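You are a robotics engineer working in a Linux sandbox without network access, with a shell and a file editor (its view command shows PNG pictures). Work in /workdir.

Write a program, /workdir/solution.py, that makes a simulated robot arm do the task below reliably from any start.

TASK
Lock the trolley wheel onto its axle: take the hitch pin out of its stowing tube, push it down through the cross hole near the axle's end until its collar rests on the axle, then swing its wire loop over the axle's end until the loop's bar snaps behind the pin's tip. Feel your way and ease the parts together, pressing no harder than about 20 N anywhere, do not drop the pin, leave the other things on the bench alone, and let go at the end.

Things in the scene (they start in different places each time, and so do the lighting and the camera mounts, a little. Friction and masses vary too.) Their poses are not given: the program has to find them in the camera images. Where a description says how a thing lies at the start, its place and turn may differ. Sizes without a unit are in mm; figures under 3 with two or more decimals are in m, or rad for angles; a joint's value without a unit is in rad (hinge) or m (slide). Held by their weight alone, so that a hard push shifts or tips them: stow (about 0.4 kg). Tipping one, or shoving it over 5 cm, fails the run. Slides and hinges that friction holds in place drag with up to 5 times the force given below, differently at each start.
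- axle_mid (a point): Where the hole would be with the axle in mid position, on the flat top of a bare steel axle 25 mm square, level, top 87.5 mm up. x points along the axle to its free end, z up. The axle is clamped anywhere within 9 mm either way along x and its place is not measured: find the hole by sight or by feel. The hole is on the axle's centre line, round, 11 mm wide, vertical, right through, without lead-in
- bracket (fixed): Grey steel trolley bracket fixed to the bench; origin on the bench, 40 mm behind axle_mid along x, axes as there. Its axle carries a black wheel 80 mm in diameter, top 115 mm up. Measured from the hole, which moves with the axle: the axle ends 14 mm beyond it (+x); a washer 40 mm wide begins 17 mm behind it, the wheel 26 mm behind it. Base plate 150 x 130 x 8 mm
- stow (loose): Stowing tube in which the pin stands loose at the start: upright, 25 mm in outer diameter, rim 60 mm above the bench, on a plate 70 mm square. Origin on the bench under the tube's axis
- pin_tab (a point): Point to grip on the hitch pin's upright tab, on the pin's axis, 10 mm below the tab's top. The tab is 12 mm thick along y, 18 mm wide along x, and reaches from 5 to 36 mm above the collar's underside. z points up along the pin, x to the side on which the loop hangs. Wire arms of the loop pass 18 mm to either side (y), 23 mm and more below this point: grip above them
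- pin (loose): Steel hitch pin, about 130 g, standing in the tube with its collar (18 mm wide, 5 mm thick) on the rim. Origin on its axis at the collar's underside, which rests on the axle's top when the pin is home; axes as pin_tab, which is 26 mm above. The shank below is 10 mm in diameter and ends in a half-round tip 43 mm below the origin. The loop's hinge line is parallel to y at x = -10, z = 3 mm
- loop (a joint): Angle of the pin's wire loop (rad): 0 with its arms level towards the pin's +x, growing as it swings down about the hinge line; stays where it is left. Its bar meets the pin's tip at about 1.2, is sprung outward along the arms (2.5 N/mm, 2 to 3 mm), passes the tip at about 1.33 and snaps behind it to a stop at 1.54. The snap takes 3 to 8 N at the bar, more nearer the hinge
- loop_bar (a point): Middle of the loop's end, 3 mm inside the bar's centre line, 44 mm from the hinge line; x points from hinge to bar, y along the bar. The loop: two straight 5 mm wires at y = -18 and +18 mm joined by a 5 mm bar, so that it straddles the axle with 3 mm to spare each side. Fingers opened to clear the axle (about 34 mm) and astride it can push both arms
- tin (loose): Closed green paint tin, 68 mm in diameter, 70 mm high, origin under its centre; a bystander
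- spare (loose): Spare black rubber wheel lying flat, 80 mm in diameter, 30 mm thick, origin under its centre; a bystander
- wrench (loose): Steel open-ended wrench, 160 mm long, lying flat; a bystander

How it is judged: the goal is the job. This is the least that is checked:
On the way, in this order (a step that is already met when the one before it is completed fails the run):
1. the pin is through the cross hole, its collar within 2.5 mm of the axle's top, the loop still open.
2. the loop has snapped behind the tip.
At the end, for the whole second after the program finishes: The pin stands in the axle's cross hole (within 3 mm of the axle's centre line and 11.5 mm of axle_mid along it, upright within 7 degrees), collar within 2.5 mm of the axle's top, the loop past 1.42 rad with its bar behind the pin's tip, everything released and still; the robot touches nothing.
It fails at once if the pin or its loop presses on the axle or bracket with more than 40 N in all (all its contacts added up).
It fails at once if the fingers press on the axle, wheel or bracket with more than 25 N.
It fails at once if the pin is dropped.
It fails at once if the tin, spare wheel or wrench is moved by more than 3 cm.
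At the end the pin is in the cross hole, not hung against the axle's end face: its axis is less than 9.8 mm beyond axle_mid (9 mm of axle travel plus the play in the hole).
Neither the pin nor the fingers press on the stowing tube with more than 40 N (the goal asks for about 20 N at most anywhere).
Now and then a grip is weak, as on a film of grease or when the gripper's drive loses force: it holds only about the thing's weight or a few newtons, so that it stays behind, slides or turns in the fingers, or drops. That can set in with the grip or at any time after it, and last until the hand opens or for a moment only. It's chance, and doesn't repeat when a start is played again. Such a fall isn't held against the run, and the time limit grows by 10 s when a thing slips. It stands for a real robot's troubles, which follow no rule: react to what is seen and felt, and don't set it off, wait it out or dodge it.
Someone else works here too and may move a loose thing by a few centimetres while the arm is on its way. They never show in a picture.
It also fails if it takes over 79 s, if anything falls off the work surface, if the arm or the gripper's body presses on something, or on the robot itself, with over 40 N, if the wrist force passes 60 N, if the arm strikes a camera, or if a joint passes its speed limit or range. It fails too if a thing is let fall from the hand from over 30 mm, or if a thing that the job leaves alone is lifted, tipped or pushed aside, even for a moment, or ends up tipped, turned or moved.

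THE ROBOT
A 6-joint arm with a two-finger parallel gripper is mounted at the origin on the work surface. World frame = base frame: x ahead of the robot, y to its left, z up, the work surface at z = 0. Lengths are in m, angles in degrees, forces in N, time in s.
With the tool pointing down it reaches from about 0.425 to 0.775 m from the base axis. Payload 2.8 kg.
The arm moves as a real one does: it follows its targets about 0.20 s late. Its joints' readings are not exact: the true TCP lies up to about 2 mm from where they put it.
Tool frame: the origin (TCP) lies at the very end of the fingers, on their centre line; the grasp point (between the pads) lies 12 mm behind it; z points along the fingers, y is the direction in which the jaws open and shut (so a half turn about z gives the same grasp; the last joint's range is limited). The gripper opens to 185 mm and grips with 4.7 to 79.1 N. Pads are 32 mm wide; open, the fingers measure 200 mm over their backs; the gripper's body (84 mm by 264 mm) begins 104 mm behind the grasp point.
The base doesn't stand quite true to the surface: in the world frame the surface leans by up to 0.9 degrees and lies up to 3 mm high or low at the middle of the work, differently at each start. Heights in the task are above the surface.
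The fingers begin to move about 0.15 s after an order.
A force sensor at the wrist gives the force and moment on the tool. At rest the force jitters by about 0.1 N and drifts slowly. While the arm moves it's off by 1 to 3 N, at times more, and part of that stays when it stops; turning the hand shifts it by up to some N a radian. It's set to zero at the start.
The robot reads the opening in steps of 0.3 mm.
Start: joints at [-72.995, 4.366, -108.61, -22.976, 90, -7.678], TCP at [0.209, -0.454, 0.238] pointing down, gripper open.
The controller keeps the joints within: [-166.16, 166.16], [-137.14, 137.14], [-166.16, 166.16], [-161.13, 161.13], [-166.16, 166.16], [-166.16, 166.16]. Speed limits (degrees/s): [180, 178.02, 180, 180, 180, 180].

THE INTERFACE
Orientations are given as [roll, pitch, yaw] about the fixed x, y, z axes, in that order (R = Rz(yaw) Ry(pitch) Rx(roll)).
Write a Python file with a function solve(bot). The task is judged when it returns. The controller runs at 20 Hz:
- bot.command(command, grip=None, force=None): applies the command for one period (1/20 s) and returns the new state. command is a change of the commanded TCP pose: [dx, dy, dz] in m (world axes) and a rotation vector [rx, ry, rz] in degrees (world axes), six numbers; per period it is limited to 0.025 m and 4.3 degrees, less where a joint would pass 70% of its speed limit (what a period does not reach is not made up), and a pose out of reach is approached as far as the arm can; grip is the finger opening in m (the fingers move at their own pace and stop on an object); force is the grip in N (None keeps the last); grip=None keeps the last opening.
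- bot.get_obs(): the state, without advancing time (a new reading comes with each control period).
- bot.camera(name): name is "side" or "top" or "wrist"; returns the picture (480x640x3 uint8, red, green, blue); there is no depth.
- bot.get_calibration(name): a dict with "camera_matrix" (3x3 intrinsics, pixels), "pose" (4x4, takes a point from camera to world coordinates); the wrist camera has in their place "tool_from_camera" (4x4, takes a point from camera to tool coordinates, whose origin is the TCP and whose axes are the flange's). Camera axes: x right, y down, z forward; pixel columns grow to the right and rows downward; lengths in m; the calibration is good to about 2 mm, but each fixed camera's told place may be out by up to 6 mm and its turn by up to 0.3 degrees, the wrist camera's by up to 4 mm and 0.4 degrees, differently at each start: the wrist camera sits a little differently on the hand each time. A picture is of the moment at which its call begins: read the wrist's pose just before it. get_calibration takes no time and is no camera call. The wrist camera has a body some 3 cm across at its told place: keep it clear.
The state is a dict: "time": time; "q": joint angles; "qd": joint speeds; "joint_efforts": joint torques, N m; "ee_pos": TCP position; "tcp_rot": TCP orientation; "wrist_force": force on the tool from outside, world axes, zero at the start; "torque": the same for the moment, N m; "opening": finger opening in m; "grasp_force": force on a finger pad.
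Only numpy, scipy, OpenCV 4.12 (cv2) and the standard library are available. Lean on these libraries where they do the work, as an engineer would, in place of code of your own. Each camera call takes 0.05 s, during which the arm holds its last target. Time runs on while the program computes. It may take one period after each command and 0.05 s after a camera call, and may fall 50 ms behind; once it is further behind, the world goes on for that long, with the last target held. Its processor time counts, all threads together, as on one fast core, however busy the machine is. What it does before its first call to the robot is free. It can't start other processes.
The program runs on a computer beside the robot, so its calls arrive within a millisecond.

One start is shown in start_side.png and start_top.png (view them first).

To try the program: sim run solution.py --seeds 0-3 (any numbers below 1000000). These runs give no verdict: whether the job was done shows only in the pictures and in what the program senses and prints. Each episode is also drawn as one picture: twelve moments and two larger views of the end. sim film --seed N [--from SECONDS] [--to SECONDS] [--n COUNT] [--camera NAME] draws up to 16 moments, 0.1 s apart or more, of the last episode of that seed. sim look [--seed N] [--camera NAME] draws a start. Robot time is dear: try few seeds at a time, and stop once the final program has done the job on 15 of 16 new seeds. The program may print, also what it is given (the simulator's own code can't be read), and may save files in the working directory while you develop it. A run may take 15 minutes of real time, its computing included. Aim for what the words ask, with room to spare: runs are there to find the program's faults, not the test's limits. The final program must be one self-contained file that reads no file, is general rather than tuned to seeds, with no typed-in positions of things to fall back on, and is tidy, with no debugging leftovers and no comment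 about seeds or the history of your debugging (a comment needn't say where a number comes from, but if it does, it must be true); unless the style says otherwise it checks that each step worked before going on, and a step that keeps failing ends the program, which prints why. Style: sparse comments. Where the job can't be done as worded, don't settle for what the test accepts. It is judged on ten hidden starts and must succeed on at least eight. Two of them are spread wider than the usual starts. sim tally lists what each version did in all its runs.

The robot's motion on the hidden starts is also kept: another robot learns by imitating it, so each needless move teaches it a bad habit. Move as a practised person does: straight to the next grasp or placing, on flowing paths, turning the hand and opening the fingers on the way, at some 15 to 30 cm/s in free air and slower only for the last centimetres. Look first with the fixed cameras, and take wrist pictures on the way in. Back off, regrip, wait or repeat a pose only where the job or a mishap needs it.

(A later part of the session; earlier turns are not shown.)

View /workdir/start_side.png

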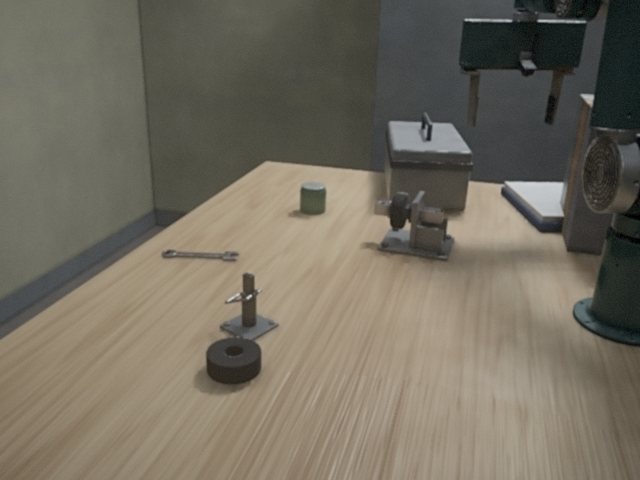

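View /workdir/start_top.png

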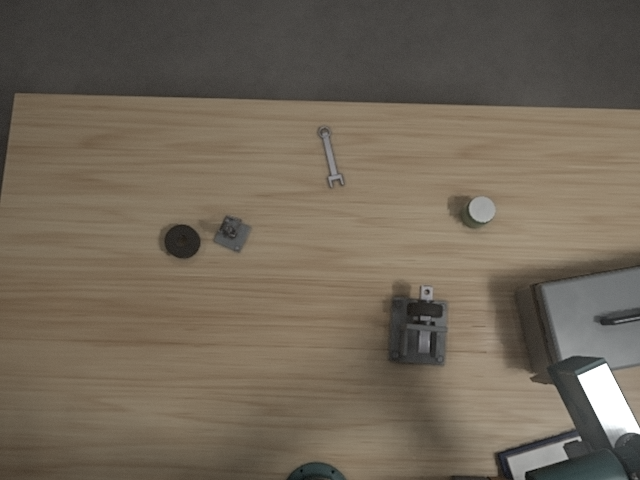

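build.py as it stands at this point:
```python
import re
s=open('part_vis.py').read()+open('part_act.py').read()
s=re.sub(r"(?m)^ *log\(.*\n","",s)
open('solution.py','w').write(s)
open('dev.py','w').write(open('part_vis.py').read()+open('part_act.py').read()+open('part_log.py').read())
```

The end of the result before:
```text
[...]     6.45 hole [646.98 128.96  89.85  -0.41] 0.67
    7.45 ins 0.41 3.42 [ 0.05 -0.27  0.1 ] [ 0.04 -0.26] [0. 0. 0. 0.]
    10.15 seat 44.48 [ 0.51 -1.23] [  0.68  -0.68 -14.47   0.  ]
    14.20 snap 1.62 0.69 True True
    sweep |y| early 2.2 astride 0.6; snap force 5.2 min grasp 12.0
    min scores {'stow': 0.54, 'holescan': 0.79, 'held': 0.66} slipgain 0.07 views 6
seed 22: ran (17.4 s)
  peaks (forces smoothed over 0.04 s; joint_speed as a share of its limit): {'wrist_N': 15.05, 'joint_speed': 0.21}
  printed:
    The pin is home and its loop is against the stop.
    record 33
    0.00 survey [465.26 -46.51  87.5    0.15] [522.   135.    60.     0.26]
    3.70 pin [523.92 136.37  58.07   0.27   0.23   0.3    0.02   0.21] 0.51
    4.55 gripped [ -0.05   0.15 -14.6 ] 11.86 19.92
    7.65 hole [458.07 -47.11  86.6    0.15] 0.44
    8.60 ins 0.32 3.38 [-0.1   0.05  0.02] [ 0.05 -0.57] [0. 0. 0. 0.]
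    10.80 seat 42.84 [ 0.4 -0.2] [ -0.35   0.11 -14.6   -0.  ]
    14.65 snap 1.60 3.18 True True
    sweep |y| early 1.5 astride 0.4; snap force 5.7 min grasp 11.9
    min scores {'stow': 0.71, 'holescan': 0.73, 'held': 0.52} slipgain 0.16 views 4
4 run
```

```bash
cd /workdir && python3 build.py && wc -l solution.py && cat solution.py | head -420
```

```bash
cd /workdir && sed -n '421,$p' solution.py
```

```text
839 solution.py
"""Locks the trolley wheel: moves the hitch pin from its tube into the axle and snaps its loop shut.

Lengths are in mm and angles in rad, except at the robot's interface. The hand frame is the
tool frame turned so that z points up; the wrist camera sits on its +x side, as does the loop.
"""
from collections import deque
from copy import copy
from functools import lru_cache

import cv2
import numpy as np
from scipy.interpolate import CubicSpline
from scipy.spatial.transform import Rotation

cv2.setNumThreads(1)

AXLE_TOP = 87.5
HOLE_FROM_PLATE = 90.0
RIM = 60.0
STOW_PLATE = 5.0
SHANK = 43.0
TAB_TOP = 36.0
TAB_THICKNESS = 12.0
HINGE = np.array([-10.0, 0.0, 3.0])
LOOP_LENGTH = 47.0
LOOP_STOP = 1.54
WIRE = 2.5
PAD_HALF = 16.0

PERIOD = 0.05
STEP = 0.5
FLIP = np.diag([1.0, -1.0, -1.0, 1.0])
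UP = np.array([0.0, 0.0, 1.0])


class Failure(Exception):
    pass


# ---------------------------------------------------------------- geometry

def turn(vector):
    return cv2.Rodrigues(np.array(vector, float))[0]


def pose(p=(0, 0, 0), yaw=0.0, pitch=0.0, roll=0.0):
    T = np.eye(4)
    T[:3, :3] = turn((0, 0, yaw)) @ turn((roll, pitch, 0))
    T[:3, 3] = p
    return T


def apply(T, points):
    return np.asarray(points) @ T[:3, :3].T + T[:3, 3]


def in_mm(T):
    T = np.array(T, float)
    T[:3, 3] *= 1000
    return T


def wrap(angle):
    return (angle + np.pi) % (2 * np.pi) - np.pi


def heading(T):
    return np.arctan2(T[1, 0], T[0, 0])


def limited(vector, length):
    return vector * min(1.0, length / max(np.linalg.norm(vector), 1e-9))


def beyond(vector, length):
    return vector - limited(vector, length)


# ---------------------------------------------------------------- edge models
# A model has one row per edge piece: start, end, and a signed radius for the outline of a wire.

def line(a, b, pieces=1, radius=0.0):
    p = np.linspace(a, b, pieces + 1)
    radii = (radius, -radius) if radius else (0.0,)
    return np.vstack([np.c_[p[:-1], p[1:], np.full(pieces, r)] for r in radii])


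def outline(corners, pieces):
    return np.vstack([line(a, b, pieces) for a, b in zip(corners, np.roll(corners, -1, 0))])


def rectangle(half_x, half_y, z):
    return np.array([[-half_x, -half_y, z], [half_x, -half_y, z], [half_x, half_y, z], [-half_x, half_y, z]])


def circle(radius, n):
    a = np.arange(n) * 2 * np.pi / n
    return np.c_[radius * np.cos(a), radius * np.sin(a), np.zeros(n)]


def placed(T, edges):
    return np.hstack([apply(T, edges[:, :3]), apply(T, edges[:, 3:6]), edges[:, 6:]])


TAB_EDGES = outline(rectangle(8.6, 5.6, TAB_TOP), 3)
LOOP_EDGES = np.vstack([line((3, y, 0), (44, y, 0), 5, 2.3) for y in (-18, 18)]
                       + [line((LOOP_LENGTH, -15, 0), (LOOP_LENGTH, 15, 0), 3, 2.0)]
                       + [line((0, y, 0), (0, 2 * y, 0), 1, 2.0) for y in (-8, 8)])
HELD_EDGES = np.vstack([line((-8.8, -5, TAB_TOP), (-8.8, 3, TAB_TOP), 2)] * 3
                       + [line((8.6, -5, TAB_TOP), (8.6, 3, TAB_TOP), 2)]
                       + [outline(circle(5.1, 10) + (0, 0, 5 - SHANK), 1)[[-2, -1, 0, 1]]] * 2)
STOW_EDGES = outline(rectangle(35, 35, STOW_PLATE - RIM), 5)
BRACKET_EDGES = outline(rectangle(75, 65, 8), 6)
AXLE_EDGES = np.vstack([outline(circle(5.8, 16), 1), line((13.8, -11, 0), (13.8, 11, 0), 4)]
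                       + [line((-15, y, 0), (12, y, 0), 5) for y in (-12.4, 12.4)])


def pin_edges(T, loop):
    return placed(T, np.vstack([TAB_EDGES, placed(pose(HINGE, pitch=loop), LOOP_EDGES)]))


def held_edges(T, loop):
    """What the wrist camera sees of a pin between the fingers."""
    return placed(T, np.vstack([HELD_EDGES, placed(pose(HINGE, pitch=loop), LOOP_EDGES[:-4])]))


def finger_edges(opening):
    edges = []
    for s in (-1, 1):
        y = s * opening / 2
        edges += [line((PAD_HALF, y + 3.3 * s, 2), (PAD_HALF, y + 7 * s, 2))] * 3
        edges += [line((14, y, 2), (-14, y, 2), 4),
                  line((PAD_HALF, y + 7.6 * s, 4), (PAD_HALF, y + 11.6 * s, 92), 4)]
    return np.vstack(edges)


# ---------------------------------------------------------------- pictures

def project(K, camera, points):
    p = (points - camera[:3, 3]) @ (camera[:3, :3] @ K.T)
    return p[..., :2] / p[..., 2:]


class View:
    """A picture with its camera's pose; for the wrist camera also the hand, which hides part of it."""

    def __init__(self, image, K, camera, hand=None, opening=None, time=None):
        self.K, self.camera, self.hand, self.opening, self.time = K, camera, hand, opening, time
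        self.log = cv2.LUT(image, np.log(np.arange(256, dtype=np.float32) + 25))
        self.free = np.ones(image.shape[:2], np.uint8)
        if hand is not None:
            for s in (-1, 1):
                finger = [(x, s * (opening / 2 + y), z) for x in (-17, 17)
                          for y, z in ((-0.5, 0), (8.5, 0), (-0.5, 112), (13.5, 112))]
                cv2.fillConvexPoly(self.free, cv2.convexHull(self.project(apply(hand, finger)).astype(np.int32)), 0)
            self.free[int(self.project(apply(hand, (22, 0, 112)))[1]):] = 0

    def without_pin(self, T, loop):
        view = copy(self)
        view.free = self.free.copy()
        body = np.vstack([circle(5.8, 8) + (0, 0, 5 - SHANK), circle(9.5, 8), rectangle(9, 6, TAB_TOP)])
        cv2.fillConvexPoly(view.free, cv2.convexHull(self.project(apply(T, body)).astype(np.int32)), 0)
        wire = apply(T @ pose(HINGE, pitch=loop), rectangle(LOOP_LENGTH / 2, 18, 0) + (LOOP_LENGTH / 2, 0, 0))
        cv2.polylines(view.free, [self.project(wire).astype(np.int32)], True, 0, 12)
        return view

    def project(self, points):
        return project(self.K, self.camera, points)

    def shows(self, points):
        uv = self.project(np.atleast_2d(points)).astype(np.float32)
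        return cv2.remap(self.free, uv[None], None, cv2.INTER_NEAREST).mean()

    def pixels(self, edges):
        a, b = edges[..., :3], edges[..., 3:6]
        side = np.cross(b - a, a - self.camera[:3, 3])
        side *= edges[..., 6:] / np.linalg.norm(side, axis=-1, keepdims=True)
        return self.project(a + side), self.project(b + side)

    def profiles(self, edges, reach):
        """Edge strength across each piece, every STEP pixels out to +-reach, and the pieces' normals."""
        a, b = self.pixels(edges)
        normal = normals(a, b)
        along = a[:, None] + (b - a)[:, None] * np.linspace(0.08, 0.92, 6)[:, None]
        across = np.arange(-reach - 2 * STEP, reach + 2.5 * STEP, STEP)
        uv = (along[:, :, None] + normal[:, None, None] * across[:, None]).astype(np.float32)
        uv = uv.reshape(-1, len(across), 2)
        strip = cv2.remap(self.log, uv, None, cv2.INTER_LINEAR, borderMode=cv2.BORDER_REPLICATE)
        strip = strip.reshape(len(a), 6, -1, 3).mean(1)
        slope = (strip[:, 4:] + strip[:, 3:-1] - strip[:, 1:-3] - strip[:, :-4]) / (6 * STEP)
        strength = np.log1p(np.hypot(slope.mean(2), 2 * (slope[..., 0] - slope[..., 2])) / 0.02)
        seen = cv2.remap(self.free, uv, None, cv2.INTER_NEAREST).reshape(len(a), 6, -1)[:, :, 2:-2].all(1)
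        level = (strength * seen).sum(1, keepdims=True) / np.maximum(seen.sum(1, keepdims=True), 1)
        return (strength - level) * seen, normal

    def scan(self, models, shifts):
        """How well each of the models lies on edges when moved by each of the shifts."""
        a, b = self.pixels(models)
        normal = normals(a, b).astype(np.float32)[..., None, :]
        middle = models[..., :3].mean((0, 1))
        moves = self.project(middle + shifts) - self.project(middle)
        uv = ((a + b)[..., None, :] / 2).astype(np.float32) + moves.astype(np.float32)
        blue = cv2.GaussianBlur(cv2.extractChannel(self.log, 2), (5, 5), 0.8)
        gx, gy = (cv2.remap(cv2.Sobel(blue, -1, i, 1 - i, scale=1 / 8) * self.free, uv.reshape(-1, len(shifts), 2),
                            None, cv2.INTER_LINEAR).reshape(uv.shape[:-1]) for i in (1, 0))
        across, along = gx * normal[..., 0] + gy * normal[..., 1], gx * normal[..., 1] - gy * normal[..., 0]
        seen = ((gx != 0) | (gy != 0)).sum(1)
        agreement = (across ** 2 - along ** 2) / (gx ** 2 + gy ** 2 + 0.02 ** 2)
        return agreement.sum(1) / np.maximum(seen, 0.7 * a.shape[1])

    def from_above(self, centre, half, z, cell):
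        """Bird's-eye maps at height z: greyness (+1 steel, -1 wood, 0 hidden) and green or black."""
        g = np.arange(-half, half + cell / 2, cell)
        x, y = np.meshgrid(centre[0] + g, centre[1] + g, indexing="ij")
        uv = self.project(np.dstack([x, y, np.full_like(x, z)])).astype(np.float32)
        red, green, blue = cv2.split(cv2.remap(self.log, uv, None, cv2.INTER_LINEAR))
        seen = cv2.remap(self.free, uv, None, cv2.INTER_NEAREST) > 0
        warm = red - blue
        grey = np.clip(2 - 4.5 * warm / max(np.percentile(warm[seen], 70), 0.15), -1, 1) * seen
        odd = (green - np.maximum(red, blue) > 0.04) * 3.0 + (green < np.percentile(green[seen], 70) - 0.8)
        return grey.astype(np.float32), (odd * seen).astype(np.float32)


def normals(a, b):
    return (b - a)[..., ::-1] * (1, -1) / np.linalg.norm(b - a, axis=-1, keepdims=True)


def grid(half_x, half_y, step, yaw=0.0):
    x, y = np.meshgrid(*(np.arange(-h, h + step / 2, step) for h in (half_x, half_y)))
    return apply(pose(yaw=yaw), np.c_[x.ravel(), y.ravel(), np.zeros(x.size)])


def fit(terms, start, spread, reach):
    """The parameters that best lay each (view, model) on its picture's edges, and the edge strength there."""
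    start, spread = np.array(start, float), np.array(spread, float)
    strength, jacobian = [], []
    for view, model in terms:
        edges = np.array([model(start + 0.01 * d) for d in np.vstack([0 * spread, np.diag(spread)])])
        profile, normal = view.profiles(edges[0], reach)
        middle = sum(view.pixels(edges)) / 2
        strength.append(profile)
        jacobian.append(100 * ((middle[1:] - middle[0]) * normal).sum(2))
    strength, jacobian = np.vstack(strength), np.hstack(jacobian)
    seen = strength.any(1)
    if seen.sum() < 8:
        return start, 0.0
    strength = np.pad(strength[seen], ((0, 0), (1, 1))).astype(np.float32)
    strength = cv2.resize(strength, None, fx=4, fy=1, interpolation=cv2.INTER_CUBIC)
    n = strength.shape[1]
    jacobian, rows = jacobian[:, seen] * 4 / STEP, np.arange(len(strength)) * n
    rng = np.random.default_rng(0)
    elite, root = np.zeros((1, len(start))), np.eye(len(start))
    for count in (1500, 600, 400, 300, 300, 200, 200, 200):
        trial = np.vstack([elite, elite[:8].mean(0) + rng.standard_normal((count, len(start))) @ root.T])
        total = strength.take(rows + np.clip(trial @ jacobian + n / 2, 0, n - 1).astype(int)).sum(1)
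        best = np.argsort(0.5 * (trial ** 2).sum(1) - total)[:25]
        elite = trial[best]
        root = np.linalg.cholesky(np.cov(elite.T) + 1e-6 * np.eye(len(start)))
    return start + elite[:8].mean(0) * spread, total[best[0]] / len(strength)


@lru_cache(maxsize=None)
def plate_kernels(half_x, half_y, cell, margin=9.0):
    half = int((np.hypot(half_x, half_y) + margin) / cell)
    x, y = np.mgrid[-half:half + 1, -half:half + 1] * cell
    kernels = []
    for yaw in np.radians(np.arange(-45, 45, 7.5) if half_x == half_y else np.arange(-90, 90, 5)):
        outside = np.maximum(abs(x * np.cos(yaw) + y * np.sin(yaw)) - half_x,
                             abs(y * np.cos(yaw) - x * np.sin(yaw)) - half_y)
        inner = (outside < 0) * np.where(outside > -margin, 1, 0.3)
        ring = (outside > 0) & (outside < margin)
        kernels.append((yaw, (inner / inner.sum() - ring / ring.sum()).astype(np.float32) / 2))
    return kernels


def find_plate(view, centre, half, half_x, half_y, z, cell=3.0):
    """Score, place and yaw of the best grey rectangle with wood around it."""
    grey, odd = view.from_above(centre, half, z, cell)
    penalty = cv2.blur(odd, (int(90 / cell),) * 2) if half_x == half_y else 0
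    found = []
    for yaw, kernel in plate_kernels(half_x, half_y, cell):
        score = cv2.filter2D(grey, -1, kernel, borderType=cv2.BORDER_CONSTANT) - 0.6 * penalty
        _, top, _, (j, i) = cv2.minMaxLoc(score)
        found.append((top, centre[0] - half + i * cell, centre[1] - half + j * cell, yaw))
    return max(found)


def survey(view):
    """Rough poses of the cross hole and of the stowing tube's plate from the top camera."""
    middle = (600.0, 0.0)
    score, x, y, yaw = find_plate(view, middle, 420, 75, 65, 8, 4.0)
    if score < 0.45:
        raise Failure("the bracket is not in sight")
    (x, y, yaw), _ = fit([(view, lambda p: placed(pose((p[0], p[1], 0), p[2]), BRACKET_EDGES))],
                         (x, y, yaw), (3, 3, 0.04), 5)
    wheel = grid(6, 20, 2) + (HOLE_FROM_PLATE - 40, 0, 110)
    brightness = [cv2.remap(view.log, view.project(apply(pose((x, y, 0), a), wheel))[None].astype(np.float32),
                            None, cv2.INTER_LINEAR).mean() for a in (yaw, yaw + np.pi)]
    yaw = wrap(yaw + np.pi * np.argmin(brightness))
    hole = np.r_[apply(pose((x, y, 0), yaw), (HOLE_FROM_PLATE, 0, AXLE_TOP)), yaw]
    score, x, y, yaw = find_plate(view, middle, 420, 35, 35, STOW_PLATE)
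    if score < 0.35:
        raise Failure("the stowing tube is not in sight")
    return hole, np.array([x, y, RIM, yaw])


# ---------------------------------------------------------------- the arm

FIRM_GRIP, LIGHT_GRIP = 20.0, 12.0
SPEED, ACCELERATION, TURN_RATE = 240.0, 700.0, 0.93
NEAREST_REACH = 455.0
DELAY, SMOOTHING = 0.087, 0.068
TURN_LEVER = 60.0


def braking(distance, rate=450.0, gain=7.0):
    return np.sqrt(2 * rate * distance + (rate / gain) ** 2) - rate / gain


class Arm:
    """Follows a smooth reference (p, yaw, pitch) and gives each period's spare time to the generator `job`."""

    def __init__(self, bot):
        self.bot = bot
        self.read(bot.get_obs())
        self.p, self.angles = self.hand[:3, 3].copy(), np.array([heading(self.hand), 0.0])
        self.v, self.w, self.trim, self.bias = np.zeros(3), np.zeros(2), np.zeros(3), np.zeros(4)
        self.sent, self.sent_time = pose(self.p, *self.angles), self.time
        self.history = deque([(self.time, self.sent.copy())], 16)
        self.forces, self.errors = deque([self.force], 6), deque([np.zeros(4)] * 12, 12)
        self.speeds = deque([0.0] * 16, 16)
        self.opening_target, self.squeeze, self.job = self.opening, FIRM_GRIP, None

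    def read(self, state):
        self.time, self.force = state["time"], np.array(state["wrist_force"])
        self.opening, self.grasp_force = 1000 * state["opening"], state["grasp_force"]
        tool = pose(1000 * np.array(state["ee_pos"]))
        tool[:3, :3] = Rotation.from_euler("xyz", state["tcp_rot"], degrees=True).as_matrix()
        self.hand = tool @ FLIP

    def expected(self):
        """Where a frictionless arm with the same lag would be by now."""
        times, poses = (np.array(x) for x in zip(*self.history))
        x = np.maximum(self.time - times[1:] - DELAY, 0) / SMOOTHING
        return poses[0] + np.tensordot(1 - (1 + x) * np.exp(-x), np.diff(poses, axis=0), 1)

    def correct(self, point, dt):
        """Stiffens the arm sideways at a point of the hand, and makes up what the controller has left out."""
        expected = self.expected()
        error = apply(expected, point) - apply(self.hand, point)
        self.errors.append(np.r_[error, TURN_LEVER * wrap(heading(expected) - heading(self.hand))])
        self.bias += 1.2 * dt * beyond(np.median(self.errors, 0), np.interp(max(self.speeds), (15, 60), (1, 6)))
        gain = np.interp(np.hypot(*self.v[:2]), (70, 140), (0.7, 0))
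        self.trim += 0.5 * (gain * limited(error * (1, 1, 0), 3.0) - self.trim)

    def step(self, v=(0, 0, 0), w=(0, 0), steady=None):
        """One period at velocity v and turn rates w; steady is a point of the hand to keep on its path."""
        self.read(self.bot.get_obs())
        dt = np.clip(self.time - self.sent_time, PERIOD, 2 * PERIOD)
        self.v = self.v + limited(v - self.v, ACCELERATION * dt)
        self.w = self.w + limited(w - self.w, 4.0 * dt)
        self.p, self.angles = self.p + self.v * dt, self.angles + self.w * dt
        self.speeds.append(np.linalg.norm(self.v))
        if steady is not None:
            self.correct(steady, dt)
        shift, twist = self.trim + self.bias[:3], self.bias[3] / TURN_LEVER
        target = pose(self.p + shift, self.angles[0] + twist, self.angles[1])
        move = limited(target[:3, 3] - self.sent[:3, 3], 19.0)
        spin = limited(cv2.Rodrigues(target[:3, :3] @ self.sent[:3, :3].T)[0].ravel(), np.radians(3.4))
        self.sent[:3, 3] += move
        self.sent[:3, :3] = turn(spin) @ self.sent[:3, :3]
        self.sent_time = self.time
        self.history.append((self.time, pose(self.sent[:3, 3] - shift, heading(self.sent) - twist, self.angles[1])))
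        self.read(self.bot.command([*move / 1000, *np.degrees(spin)], self.opening_target / 1000, self.squeeze))
        self.forces.append(self.force)
        if self.job:
            next(self.job, None)

    def towards(self, goal, yaw=None, pitch=0.0, speed=SPEED, climb=160.0):
        """Velocity and turn rates that arrive at goal, keeping out of the unreachable zone near the base."""
        gap = goal - self.p
        distance = np.hypot(*gap[:2])
        ahead = self.p[:2] + limited(gap[:2], 150)
        ahead *= max(1.0, min(NEAREST_REACH, np.hypot(*goal[:2])) / np.linalg.norm(ahead))
        v = np.r_[limited(100 * (ahead - self.p[:2]), min(speed, braking(distance))),
                  np.sign(gap[2]) * min(climb, braking(abs(gap[2])))]
        swing = np.array([0.0 if yaw is None else wrap(yaw) - self.angles[0], pitch - self.angles[1]])
        return limited(v, 280), limited(swing * np.clip(1.5 * speed / max(distance, 1), 0.8, 6), TURN_RATE)

    def move(self, goal, tolerance, **pace):
        while np.linalg.norm(goal - self.p) > tolerance:
            self.step(*self.towards(goal, pitch=self.angles[1], **pace))

    def halt_vertically(self):
        """Takes back the lead that the target has over the lagging hand."""
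        self.p[2], self.v[2] = self.hand[2, 3], 0.0

    def wait(self, duration, until=lambda: False):
        end = self.time + duration
        while self.time < end and not until():
            self.step()
        return until()

    def recent_force(self):
        return np.median(self.forces, 0)


# ---------------------------------------------------------------- tracking with the wrist camera

LOOK_INTERVAL = 0.25
PIVOT = 25.0
PIN_YAWS, PIN_LOOPS = np.radians(np.arange(-180, 180, 4)), np.array([0.05, 0.25, 0.45, 0.65])
PIN_MODELS = np.array([[pin_edges(pose(yaw=yaw), loop) for yaw in PIN_YAWS] for loop in PIN_LOOPS])


def find_standing_pin(view, place):
    """Score, yaw and loop angle of an upright pin whose origin is at place."""
    models = (PIN_MODELS + np.r_[place, place, 0]).reshape(-1, *PIN_MODELS.shape[2:])
    scores = view.scan(models, grid(1, 1, 1)).max(1).reshape(PIN_MODELS.shape[:2])
    i, j = np.unravel_index(scores.argmax(), scores.shape)
```

```text
    return scores[i, j], PIN_YAWS[j], PIN_LOOPS[i]


class Eyes:
    """Estimates of stow, pin and hole (x, y, z, yaw) and of the held pin in the hand (x, y, z, pitch).

    The generators do about one period's worth of computing between yields, so that the arm moves on.
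    """

    def __init__(self, bot, arm):
        self.bot, self.arm = bot, arm
        top, wrist = bot.get_calibration("top"), bot.get_calibration("wrist")
        self.K = np.array(wrist["camera_matrix"])
        self.told = self.mount = FLIP @ in_mm(wrist["tool_from_camera"])
        self.open_fingers = self.look_at_fingers()
        self.hole, self.stow = survey(View(bot.camera("top"), np.array(top["camera_matrix"]), in_mm(top["pose"])))
        self.pin, self.held, self.loop = None, None, None
        self.pin_views, self.held_views, self.hole_views = [], [], []
        self.suspect, self.slipped, self.hole_sure = False, False, False

    def look(self):
        arm = self.arm
        arm.read(self.bot.get_obs())
        return View(self.bot.camera("wrist"), self.K, arm.hand @ self.mount, arm.hand, arm.opening, arm.time)

    def look_at_fingers(self):
        self.arm.read(self.bot.get_obs())
        return View(self.bot.camera("wrist"), self.K, self.told, opening=self.arm.opening)

    def pause(self, view):
        while self.arm.time < view.time + LOOK_INTERVAL - 1e-6:
            yield

    def calibrate(self):
        """Finds how the camera really sits on the hand from the fingers, seen wide open and nearly shut."""
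        def mount(p):
            return pose(p[:3]) @ self.told @ pose(yaw=p[3])

        while self.mount is self.told:
            if abs(self.arm.opening - self.arm.opening_target) < 1.5:
                terms = [(v, lambda p, e=finger_edges(v.opening): placed(self.told @ np.linalg.inv(mount(p)), e))
                         for v in (self.open_fingers, self.look_at_fingers())]
                p, quality = fit(terms, np.zeros(4), (2.5, 2.5, 2.5, 0.004), 15)
                if quality > 0.7:
                    self.mount = mount(p)
            yield

    def watch_stow(self):
        yield from self.calibrate()
        misses = 0
        while True:
            uv = project(self.K, self.arm.hand @ self.mount, self.stow[:3])
            if 30 < uv[0] < 610 and 30 < uv[1] < 370:
                view = self.look()
                found = yield from self.locate_pin(view, 111 if misses < 4 else 180)
                misses = 0 if found else misses + 1
                yield from self.pause(view)
            else:
                yield

    def locate_pin(self, view, search):
        score, x, y, yaw = find_plate(view, self.stow, search, 35, 35, self.stow[2] - RIM + STOW_PLATE)
        if score < 0.45:
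            return False
        stow, _ = fit([(view, lambda p: placed(pose(p[:3], p[3]), STOW_EDGES))],
                      (x, y, self.stow[2], yaw), (2, 2, 1, 0.05), 7)
        if np.hypot(*(stow - self.stow)[:2]) > 4.5 and score > 0.6:
            self.stow, self.pin_views = stow, []
        yield
        score, yaw, loop = find_standing_pin(view, stow[:3])
        if score < 0.45:
            return False
        if self.pin_views and (np.hypot(*(stow - self.stow)[:2]) > 4.5 or abs(wrap(yaw - self.pin[3])) > 0.2):
            self.pin_views = []
        yield

        def model(p):
            return np.vstack([pin_edges(pose(p[:3], p[3]), p[4]),
                              placed(pose(p[:3] + (p[6], p[7], 0), p[5]), STOW_EDGES)])

        self.pin_views = self.pin_views[-3:] + [view]
        p, _ = fit([(v, model) for v in self.pin_views], (*stow[:3], yaw, loop, stow[3], 0, 0),
                   (1, 1, 2, 0.04, 0.08, 0.015, 0.3, 0.3), 6)
        self.pin, self.loop, self.stow = p[:4], p[4], np.r_[p[:2] + p[6:], p[2], p[5]]
        return True

    def held_pose(self, p=None):
        x, y, z, pitch = self.held if p is None else p[:4]
        return pose((x, y, z + PIVOT), pitch=pitch) @ pose((0, 0, -PIVOT))

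    def watch_carry(self):
        while True:
            view, speed = self.look(), self.arm.speeds[-4]
            yield from self.locate_held(view)
            yield from self.locate_hole(view.without_pin(view.hand @ self.held_pose(), self.loop), speed < 130)
            yield from self.pause(view)

    def locate_held(self, view):
        """Follows the pin in the fingers. A much better fit farther off, twice running, means it has slipped."""
        def terms(views):
            return [(v, lambda p, v=v: held_edges(v.hand @ self.held_pose(p), p[4])) for v in views]

        before = np.r_[self.held, self.loop]
        _, quality = fit(terms([view]), before, (0.6, 0.3, 0.01, 0.001, 0.1), 14)
        far, far_quality = fit(terms([view]), before, (0.6, 0.3, 7, 0.07, 0.04), 14)
        moved = before[2] - far[2] > 3 or abs(far[3] - before[3]) > 0.04 or self.slipped
        odd = moved and far_quality > quality + 0.13
        yield
        if odd and self.suspect:
            self.held, self.loop, self.held_views, self.slipped = far[:4], far[4], [view], True
        elif not odd:
            self.held_views = self.held_views[-3:] + [view]
            spread = (1, 0.3, 1, 0.01, 0.05) if self.slipped else (1, 0.3, 0.01, 0.001, 0.08)
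            p, _ = fit(terms(self.held_views), before, spread, 9)
            self.held, self.loop = p[:4], p[4]
            yield
        self.suspect = odd

    def locate_hole(self, view, sharp):
        def model(p):
            return placed(pose(p[:3], p[3]), AXLE_EDGES)

        edges, known = model(self.hole), len(self.hole_views) > 1
        if view.shows(edges[:, :3]) < (0.65 if known else 0.75):
            return
        shifts = grid(5, 5, 0.5) if known else grid(26, 18, 0.8, self.hole[3])
        scores = view.scan(edges[None], shifts)[0]
        shift = shifts[scores.argmax()]
        if scores.max() < (0.5 if known else 0.6):
            if sharp and not self.hole_sure:
                self.hole_views = []
            return
        yield
        views = self.hole_views if np.linalg.norm(shift) < 4.5 else []
        self.hole_views = views[:2] + views[2:][-2:] + [view]
        hole, _ = fit([(v, model) for v in self.hole_views], self.hole + np.r_[shift, 0], (1.2, 1.2, 3, 0.015), 6)
        # The pictures tell the height about as well as the bench under the tube does: take the mean.
        ray = hole[:3] - view.camera[:3, 3]
        hole[:3] += ray / ray[2] * (self.stow[2] - RIM + AXLE_TOP - hole[2]) / 2
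        self.hole, _ = fit([(view, model)], hole, (0.7, 0.7, 0.01, 0.003), 4)
        self.hole_sure = sharp and len(self.hole_views) > 1


# ---------------------------------------------------------------- the job

GRIP_HEIGHT = 13.0
OPEN, ASTRIDE, OVER_WIRES = 38.0, 31.5, 28.0
LIFT_LEAD = 2.5
PUSH_RADIUS = 39.0
HEEL = np.array([-PAD_HALF, 0.0, 0.0])
TRIES = 4


def holds_pin(arm):
    return arm.opening > TAB_THICKNESS - 3


def holds_firmly(arm):
    return arm.grasp_force > 0.75 * arm.squeeze


def grip(arm):
    arm.opening_target, arm.squeeze = 0.0, FIRM_GRIP
    return arm.wait(0.9, lambda: abs(arm.opening - TAB_THICKNESS) < 1.5 and holds_firmly(arm))


def take_pin(arm, eyes):
    """Flies to the tube, steering by the wrist pictures, and grips the tab."""
    arm.opening_target, arm.job, eyes.pin_views = OPEN, eyes.watch_stow(), []
    begun = arm.time
    while arm.time < begun + 8:
        x, y, z, yaw = eyes.pin if eyes.pin is not None else (*eyes.stow[:3], eyes.hole[3])
        if not eyes.pin_views:
            x, y = eyes.stow[:2]
        sure = len(eyes.pin_views) > 1 and arm.time < eyes.pin_views[-1].time + 0.8
        miss = np.hypot(x - arm.p[0], y - arm.p[1]) + 40 * abs(wrap(yaw - arm.angles[0]))
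        if sure and miss < 4 and arm.p[2] < z + TAB_TOP - 8:
            arm.job = None
        height = np.interp(miss, (4, 8, 30, 200), (GRIP_HEIGHT, 50, 90, 180))
        if arm.job and not sure:
            height = max(height, min(75, arm.p[2] - z) if arm.time < begun + 0.8 else 75)
        if not arm.job and miss < 1 and arm.hand[2, 3] < z + GRIP_HEIGHT + 5:
            break
        if arm.hand[2, 3] < z + TAB_TOP + 5 and arm.force[2] - arm.recent_force()[2] > 8:
            arm.halt_vertically()
            arm.move(arm.p + 60 * UP, 10)
            return False
        v, w = arm.towards(np.array([x, y, z + height]), yaw)
        arm.step(v, w if eyes.pin is not None else limited(w, 0.3), steady=(0, 0, 0))
    else:
        raise Failure("the pin is not to be seen in its tube")
    if not grip(arm):
        return False
    inside = apply(np.linalg.inv(arm.hand), eyes.pin[:3])
    eyes.held, eyes.held_views, eyes.slipped = np.array([inside[0], 0, inside[2], 0]), [], False
    if not eyes.hole_views:
        eyes.hole[2] = z - RIM + AXLE_TOP
    return True


def over_hole(eyes):
    """Hand position, yaw and pitch that put the upright pin's tip at the hole's mouth; the tip in the hand."""
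    tip = apply(eyes.held_pose(), (0, 0, -SHANK))
    yaw, pitch = eyes.hole[3], -eyes.held[3]
    return eyes.hole[:3] - apply(pose(yaw=yaw, pitch=pitch), tip), yaw, pitch, tip


def lift_pin(arm, eyes):
    """Draws the pin out of the tube, or sets it back if the grip weakens."""
    start = arm.p.copy()
    # Joint friction pulls a rising hand towards the base.
    line_up = start + np.r_[limited(start[:2], LIFT_LEAD), 0]
    while holds_firmly(arm) and (left := eyes.stow[2] + 12 + SHANK - eyes.held[2] - arm.p[2]) > 0:
        arm.step(np.r_[8 * (line_up - arm.p)[:2], np.interp(left, (20, 50), (150, 70))])
    if holds_firmly(arm):
        return True
    arm.halt_vertically()
    arm.wait(0.35)
    zero = arm.recent_force()
    while holds_pin(arm) and arm.p[2] > start[2] + 1 and arm.force[2] < zero[2] + 3:
        arm.step(*arm.towards(start, climb=12))
    arm.halt_vertically()
    arm.opening_target = OPEN
    arm.wait(0.6, lambda: arm.opening > OPEN - 5)
    return False


def safe_speed(eyes, tip):
    """Slows a low tip so that it is above the wheel and the upright before it gets to them."""
    x, y, z = apply(np.linalg.inv(pose(eyes.hole[:3], eyes.hole[3])), tip)
    if z > 36 or np.hypot(x, y) < 25:
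        return SPEED
    clearance = np.hypot(max(abs(x + 60) - 40, 0), max(abs(y) - 45, 0)) - 40
    return min(SPEED, braking(max(clearance, 0)))


def carry_pin(arm, eyes):
    """Brings the tip over the hole, steering by the wrist pictures. False if the pin leaves the fingers."""
    arm.job = eyes.watch_carry()
    deadline, firm, unseen = arm.time + 10, holds_firmly(arm), 0
    while holds_pin(arm):
        goal, yaw, pitch, tip = over_hole(eyes)
        miss = np.hypot(*(goal - arm.p)[:2]) + 40 * abs(wrap(yaw - arm.angles[0]))
        height = np.interp(miss, (1.5, 4, 20, 50), (0, 18, 42, 52))
        if holds_firmly(arm) != firm:
            firm, eyes.slipped, eyes.suspect = not firm, True, True
        if not eyes.hole_sure or eyes.suspect:
            height = max(height, 46)
        if miss < 3 and height < 18 and arm.p[2] < goal[2] + 10:
            return True
        if arm.time > deadline:
            raise Failure("the cross hole is not to be seen")
        unseen = 0 if eyes.hole_sure else unseen + (miss < 3)
        if unseen > 16:
            goal = apply(pose(goal, yaw), (-12, 0, 25))
        speed = safe_speed(eyes, apply(pose(arm.p, *arm.angles), tip))
        arm.step(*arm.towards(goal + height * UP, yaw, pitch, speed), steady=tip)
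    return False


def insert_pin(arm, eyes):
    """Lowers the pin, giving way to side forces, until the collar is felt. Returns the seated pin's pose."""
    goal, yaw, pitch, tip = over_hole(eyes)
    zero, touched = arm.recent_force(), False
    deepest, progress_time = -np.inf, arm.time
    while holds_pin(arm) and arm.time < progress_time + 2 and deepest < SHANK + 14:
        if arm.job:
            goal, yaw, pitch, tip = over_hole(eyes)
        depth = eyes.hole[2] - apply(arm.hand, tip)[2]
        if depth > deepest + 0.7:
            deepest, progress_time = depth, arm.time
        if depth > -12:
            arm.job = None
        if depth < -3 and not touched:
            zero = arm.recent_force()
        force = arm.force - zero
        eyes.slipped |= not holds_firmly(arm)
        if depth > 8:
            arm.squeeze = LIGHT_GRIP  # the pads then slide before the collar can press hard
        if (force[2] > 4 and depth > SHANK - 5.5) or (force[2] > 7 and depth > 15):
            arm.halt_vertically()
            seat = (arm.hand @ eyes.held_pose())[:3, 3]
            seat[2] = eyes.hole[2] + np.clip(seat[2] - eyes.hole[2], -3, 3)
            return pose(seat, yaw)
        touched |= depth > 8 or np.linalg.norm(force) > (1.5 if depth > -3 else 4)
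        v, w = arm.towards(goal, yaw, pitch)
        if touched:
            v[:2] = limited(beyond(force[:2], 0.8 if depth < 8 else 3.0), 5)
        pace = np.interp(goal[2] - arm.p[2], (-10, -3, 5, 13, 31, 40.5), (40, 11, 11, 45, 45, 5.5))
        v[2] = -min(pace, 10 if eyes.slipped else pace) * np.clip(1 - force[2] / 9, -0.5, 1)
        if force[2] > 12:
            arm.halt_vertically()
        arm.step(v, w, steady=None if touched else tip)
    return None


def sweep_path(start, seat):
    """The TCP's spline over its length, from the tab out over the hinge and round with the loop; loop angles."""
    angles = np.arange(0.3, LOOP_STOP + 0.25, 0.1)
    arc = [HINGE + apply(pose(pitch=a), (PUSH_RADIUS, 0, WIRE)) for a in angles]
    points = np.vstack([start, apply(seat, np.array([(2, 0, 15), (19, 0, 8), *arc]) - HEEL)])
    knots = np.r_[0, np.cumsum(np.linalg.norm(np.diff(points, axis=0), axis=1))]
    return CubicSpline(knots, points), lambda s: np.interp(s, knots[3:], angles)


def snap_loop(arm, seat):
    """Lets go and swings the loop with the fingers' rear edges, astride the axle, until its stop is felt."""
    arm.opening_target = OVER_WIRES
    arm.wait(1.0, lambda: arm.opening > TAB_THICKNESS + 2)
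    if not 10 < arm.p[2] - seat[2, 3] < 19:
        arm.move(np.r_[arm.p[:2], seat[2, 3] + GRIP_HEIGHT], 1.5)
    path, planned_angle = sweep_path(arm.p, seat)
    s, zero, drag, peak, snapped, stopped = 0.0, arm.force, 0.0, 0.0, False, False
    deadline = arm.time + 8
    while s < path.x[-1] and arm.time < deadline and not stopped:
        x, y, z = apply(np.linalg.inv(seat), apply(arm.hand, HEEL)) - HINGE
        angle = np.arctan2(-z, x) + np.arcsin(WIRE / max(np.hypot(x, z), WIRE))
        if angle < -0.2:
            zero = arm.recent_force()
        if angle < 1.1:
            drag = (arm.recent_force() - zero) @ seat[:3, 0]
        force = (arm.force - zero) @ seat[:3, :3]
        if angle > 1.1:
            peak = max(peak, force[0])
            snapped |= angle > 1.3 and force[0] < peak - 2
        stopped = angle > (1.48 if snapped else 1.6) and force[0] > max(drag, 0) + 3
        if angle > -0.2 and np.linalg.norm(force) > (10 if angle < 1.1 else 17):
            break
        speed = np.interp(planned_angle(s), (0.3, 0.6, 0.95, 1.4, 1.52), (70, 42, 17, 17, 8))
        if planned_angle(s) > 0.6:
            arm.opening_target = ASTRIDE
        if 0.6 < planned_angle(s) < 1.0:
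            speed *= np.interp(abs(y), (1.5, 2.5), (1, 0.2))
        s += PERIOD * min(speed, 20 + 6 * s)
        arm.step((path(s) - arm.p) / PERIOD, (0, -3 * arm.angles[1]), steady=HEEL)
    arm.move(arm.p + seat[:3, :3] @ (14, 0, 4), 7)
    arm.opening_target = OPEN
    arm.move(apply(seat, (22, 0, 55)), 2)
    return stopped


def regrip_in_hole(arm, eyes, origin):
    """Grips a pin that stands in the hole, which squares it to the axle, and presses it home."""
    arm.job, arm.opening_target = None, OPEN
    for height, climb in ((50, 160), (GRIP_HEIGHT + 5, 40)):
        goal, zero = origin + height * UP, arm.recent_force()
        while np.linalg.norm(goal - arm.p) > 0.5 or abs(arm.angles[1]) > 0.01:
            arm.step(*arm.towards(goal, eyes.hole[3], climb=climb), steady=(0, 0, 0))
            if arm.force[2] > zero[2] + 7:
                arm.move(arm.p + 30 * UP, 5)
                return None
    arm.wait(0.2)
    if not grip(arm):
        return None
    eyes.held = np.array([0, 0, origin[2] - arm.hand[2, 3], 0])
    return insert_pin(arm, eyes)


def fell_into_hole(arm, eyes):
    arm.job, arm.opening_target = None, OPEN
    if np.hypot(*(arm.p - eyes.hole[:3])[:2]) > 30:
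        return False
    arm.move(np.r_[arm.p[:2], max(arm.p[2], eyes.hole[2] + 80)], 2)
    arm.wait(0.8, lambda: arm.opening > OPEN - 1)
    score, yaw, _ = find_standing_pin(eyes.look(), eyes.hole[:3])
    return score > 0.42 and abs(wrap(yaw - eyes.hole[3])) < 0.6


def bring_pin_home(arm, eyes):
    """Carries and inserts the held pin. Returns the seated pin's pose, or None if it slipped out over the tube."""
    for _ in range(TRIES):
        seat = insert_pin(arm, eyes) if carry_pin(arm, eyes) else None
        if seat is not None:
            return seat
        if not holds_pin(arm):
            if np.hypot(*(arm.hand[:2, 3] - eyes.stow[:2])) < 30:
                return None
            seat = regrip_in_hole(arm, eyes, eyes.hole[:3]) if fell_into_hole(arm, eyes) else None
            if seat is None:
                raise Failure("the pin slipped out and lies loose, where it cannot be picked up by its tab")
            return seat
        print("The pin did not go in; looking again.")
        arm.job, arm.squeeze, eyes.hole_views, eyes.hole_sure, eyes.suspect = None, FIRM_GRIP, [], False, True
        arm.move(np.r_[arm.p[:2], over_hole(eyes)[0][2] + 50], 10, climb=80)
    raise Failure("the pin does not go into the hole")


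def lock_wheel(arm, eyes):
    for _ in range(TRIES):
        seat = bring_pin_home(arm, eyes) if take_pin(arm, eyes) and lift_pin(arm, eyes) else None
        if seat is not None:
            break
        print("The grip did not hold; gripping again.")
    else:
        raise Failure("the pin keeps slipping out of the fingers")
    for _ in range(TRIES):
        if snap_loop(arm, seat):
            return
        print("The loop did not snap; squaring the pin and trying again.")
        seat = regrip_in_hole(arm, eyes, seat[:3, 3])
        if seat is None:
            raise Failure("the loop did not snap and the pin is not home in the hole")
    raise Failure("the loop does not snap behind the tip")


def solve(bot):
    arm = Arm(bot)
    try:
        eyes = Eyes(bot, arm)
        lock_wheel(arm, eyes)
        print("The pin is home and its loop is against the stop.")
    except Failure as reason:
        print("Stopped:", reason)
    arm.job = None
    arm.wait(0.25)


plate_kernels(35, 35, 3.0)
plate_kernels(75, 65, 4.0)
```

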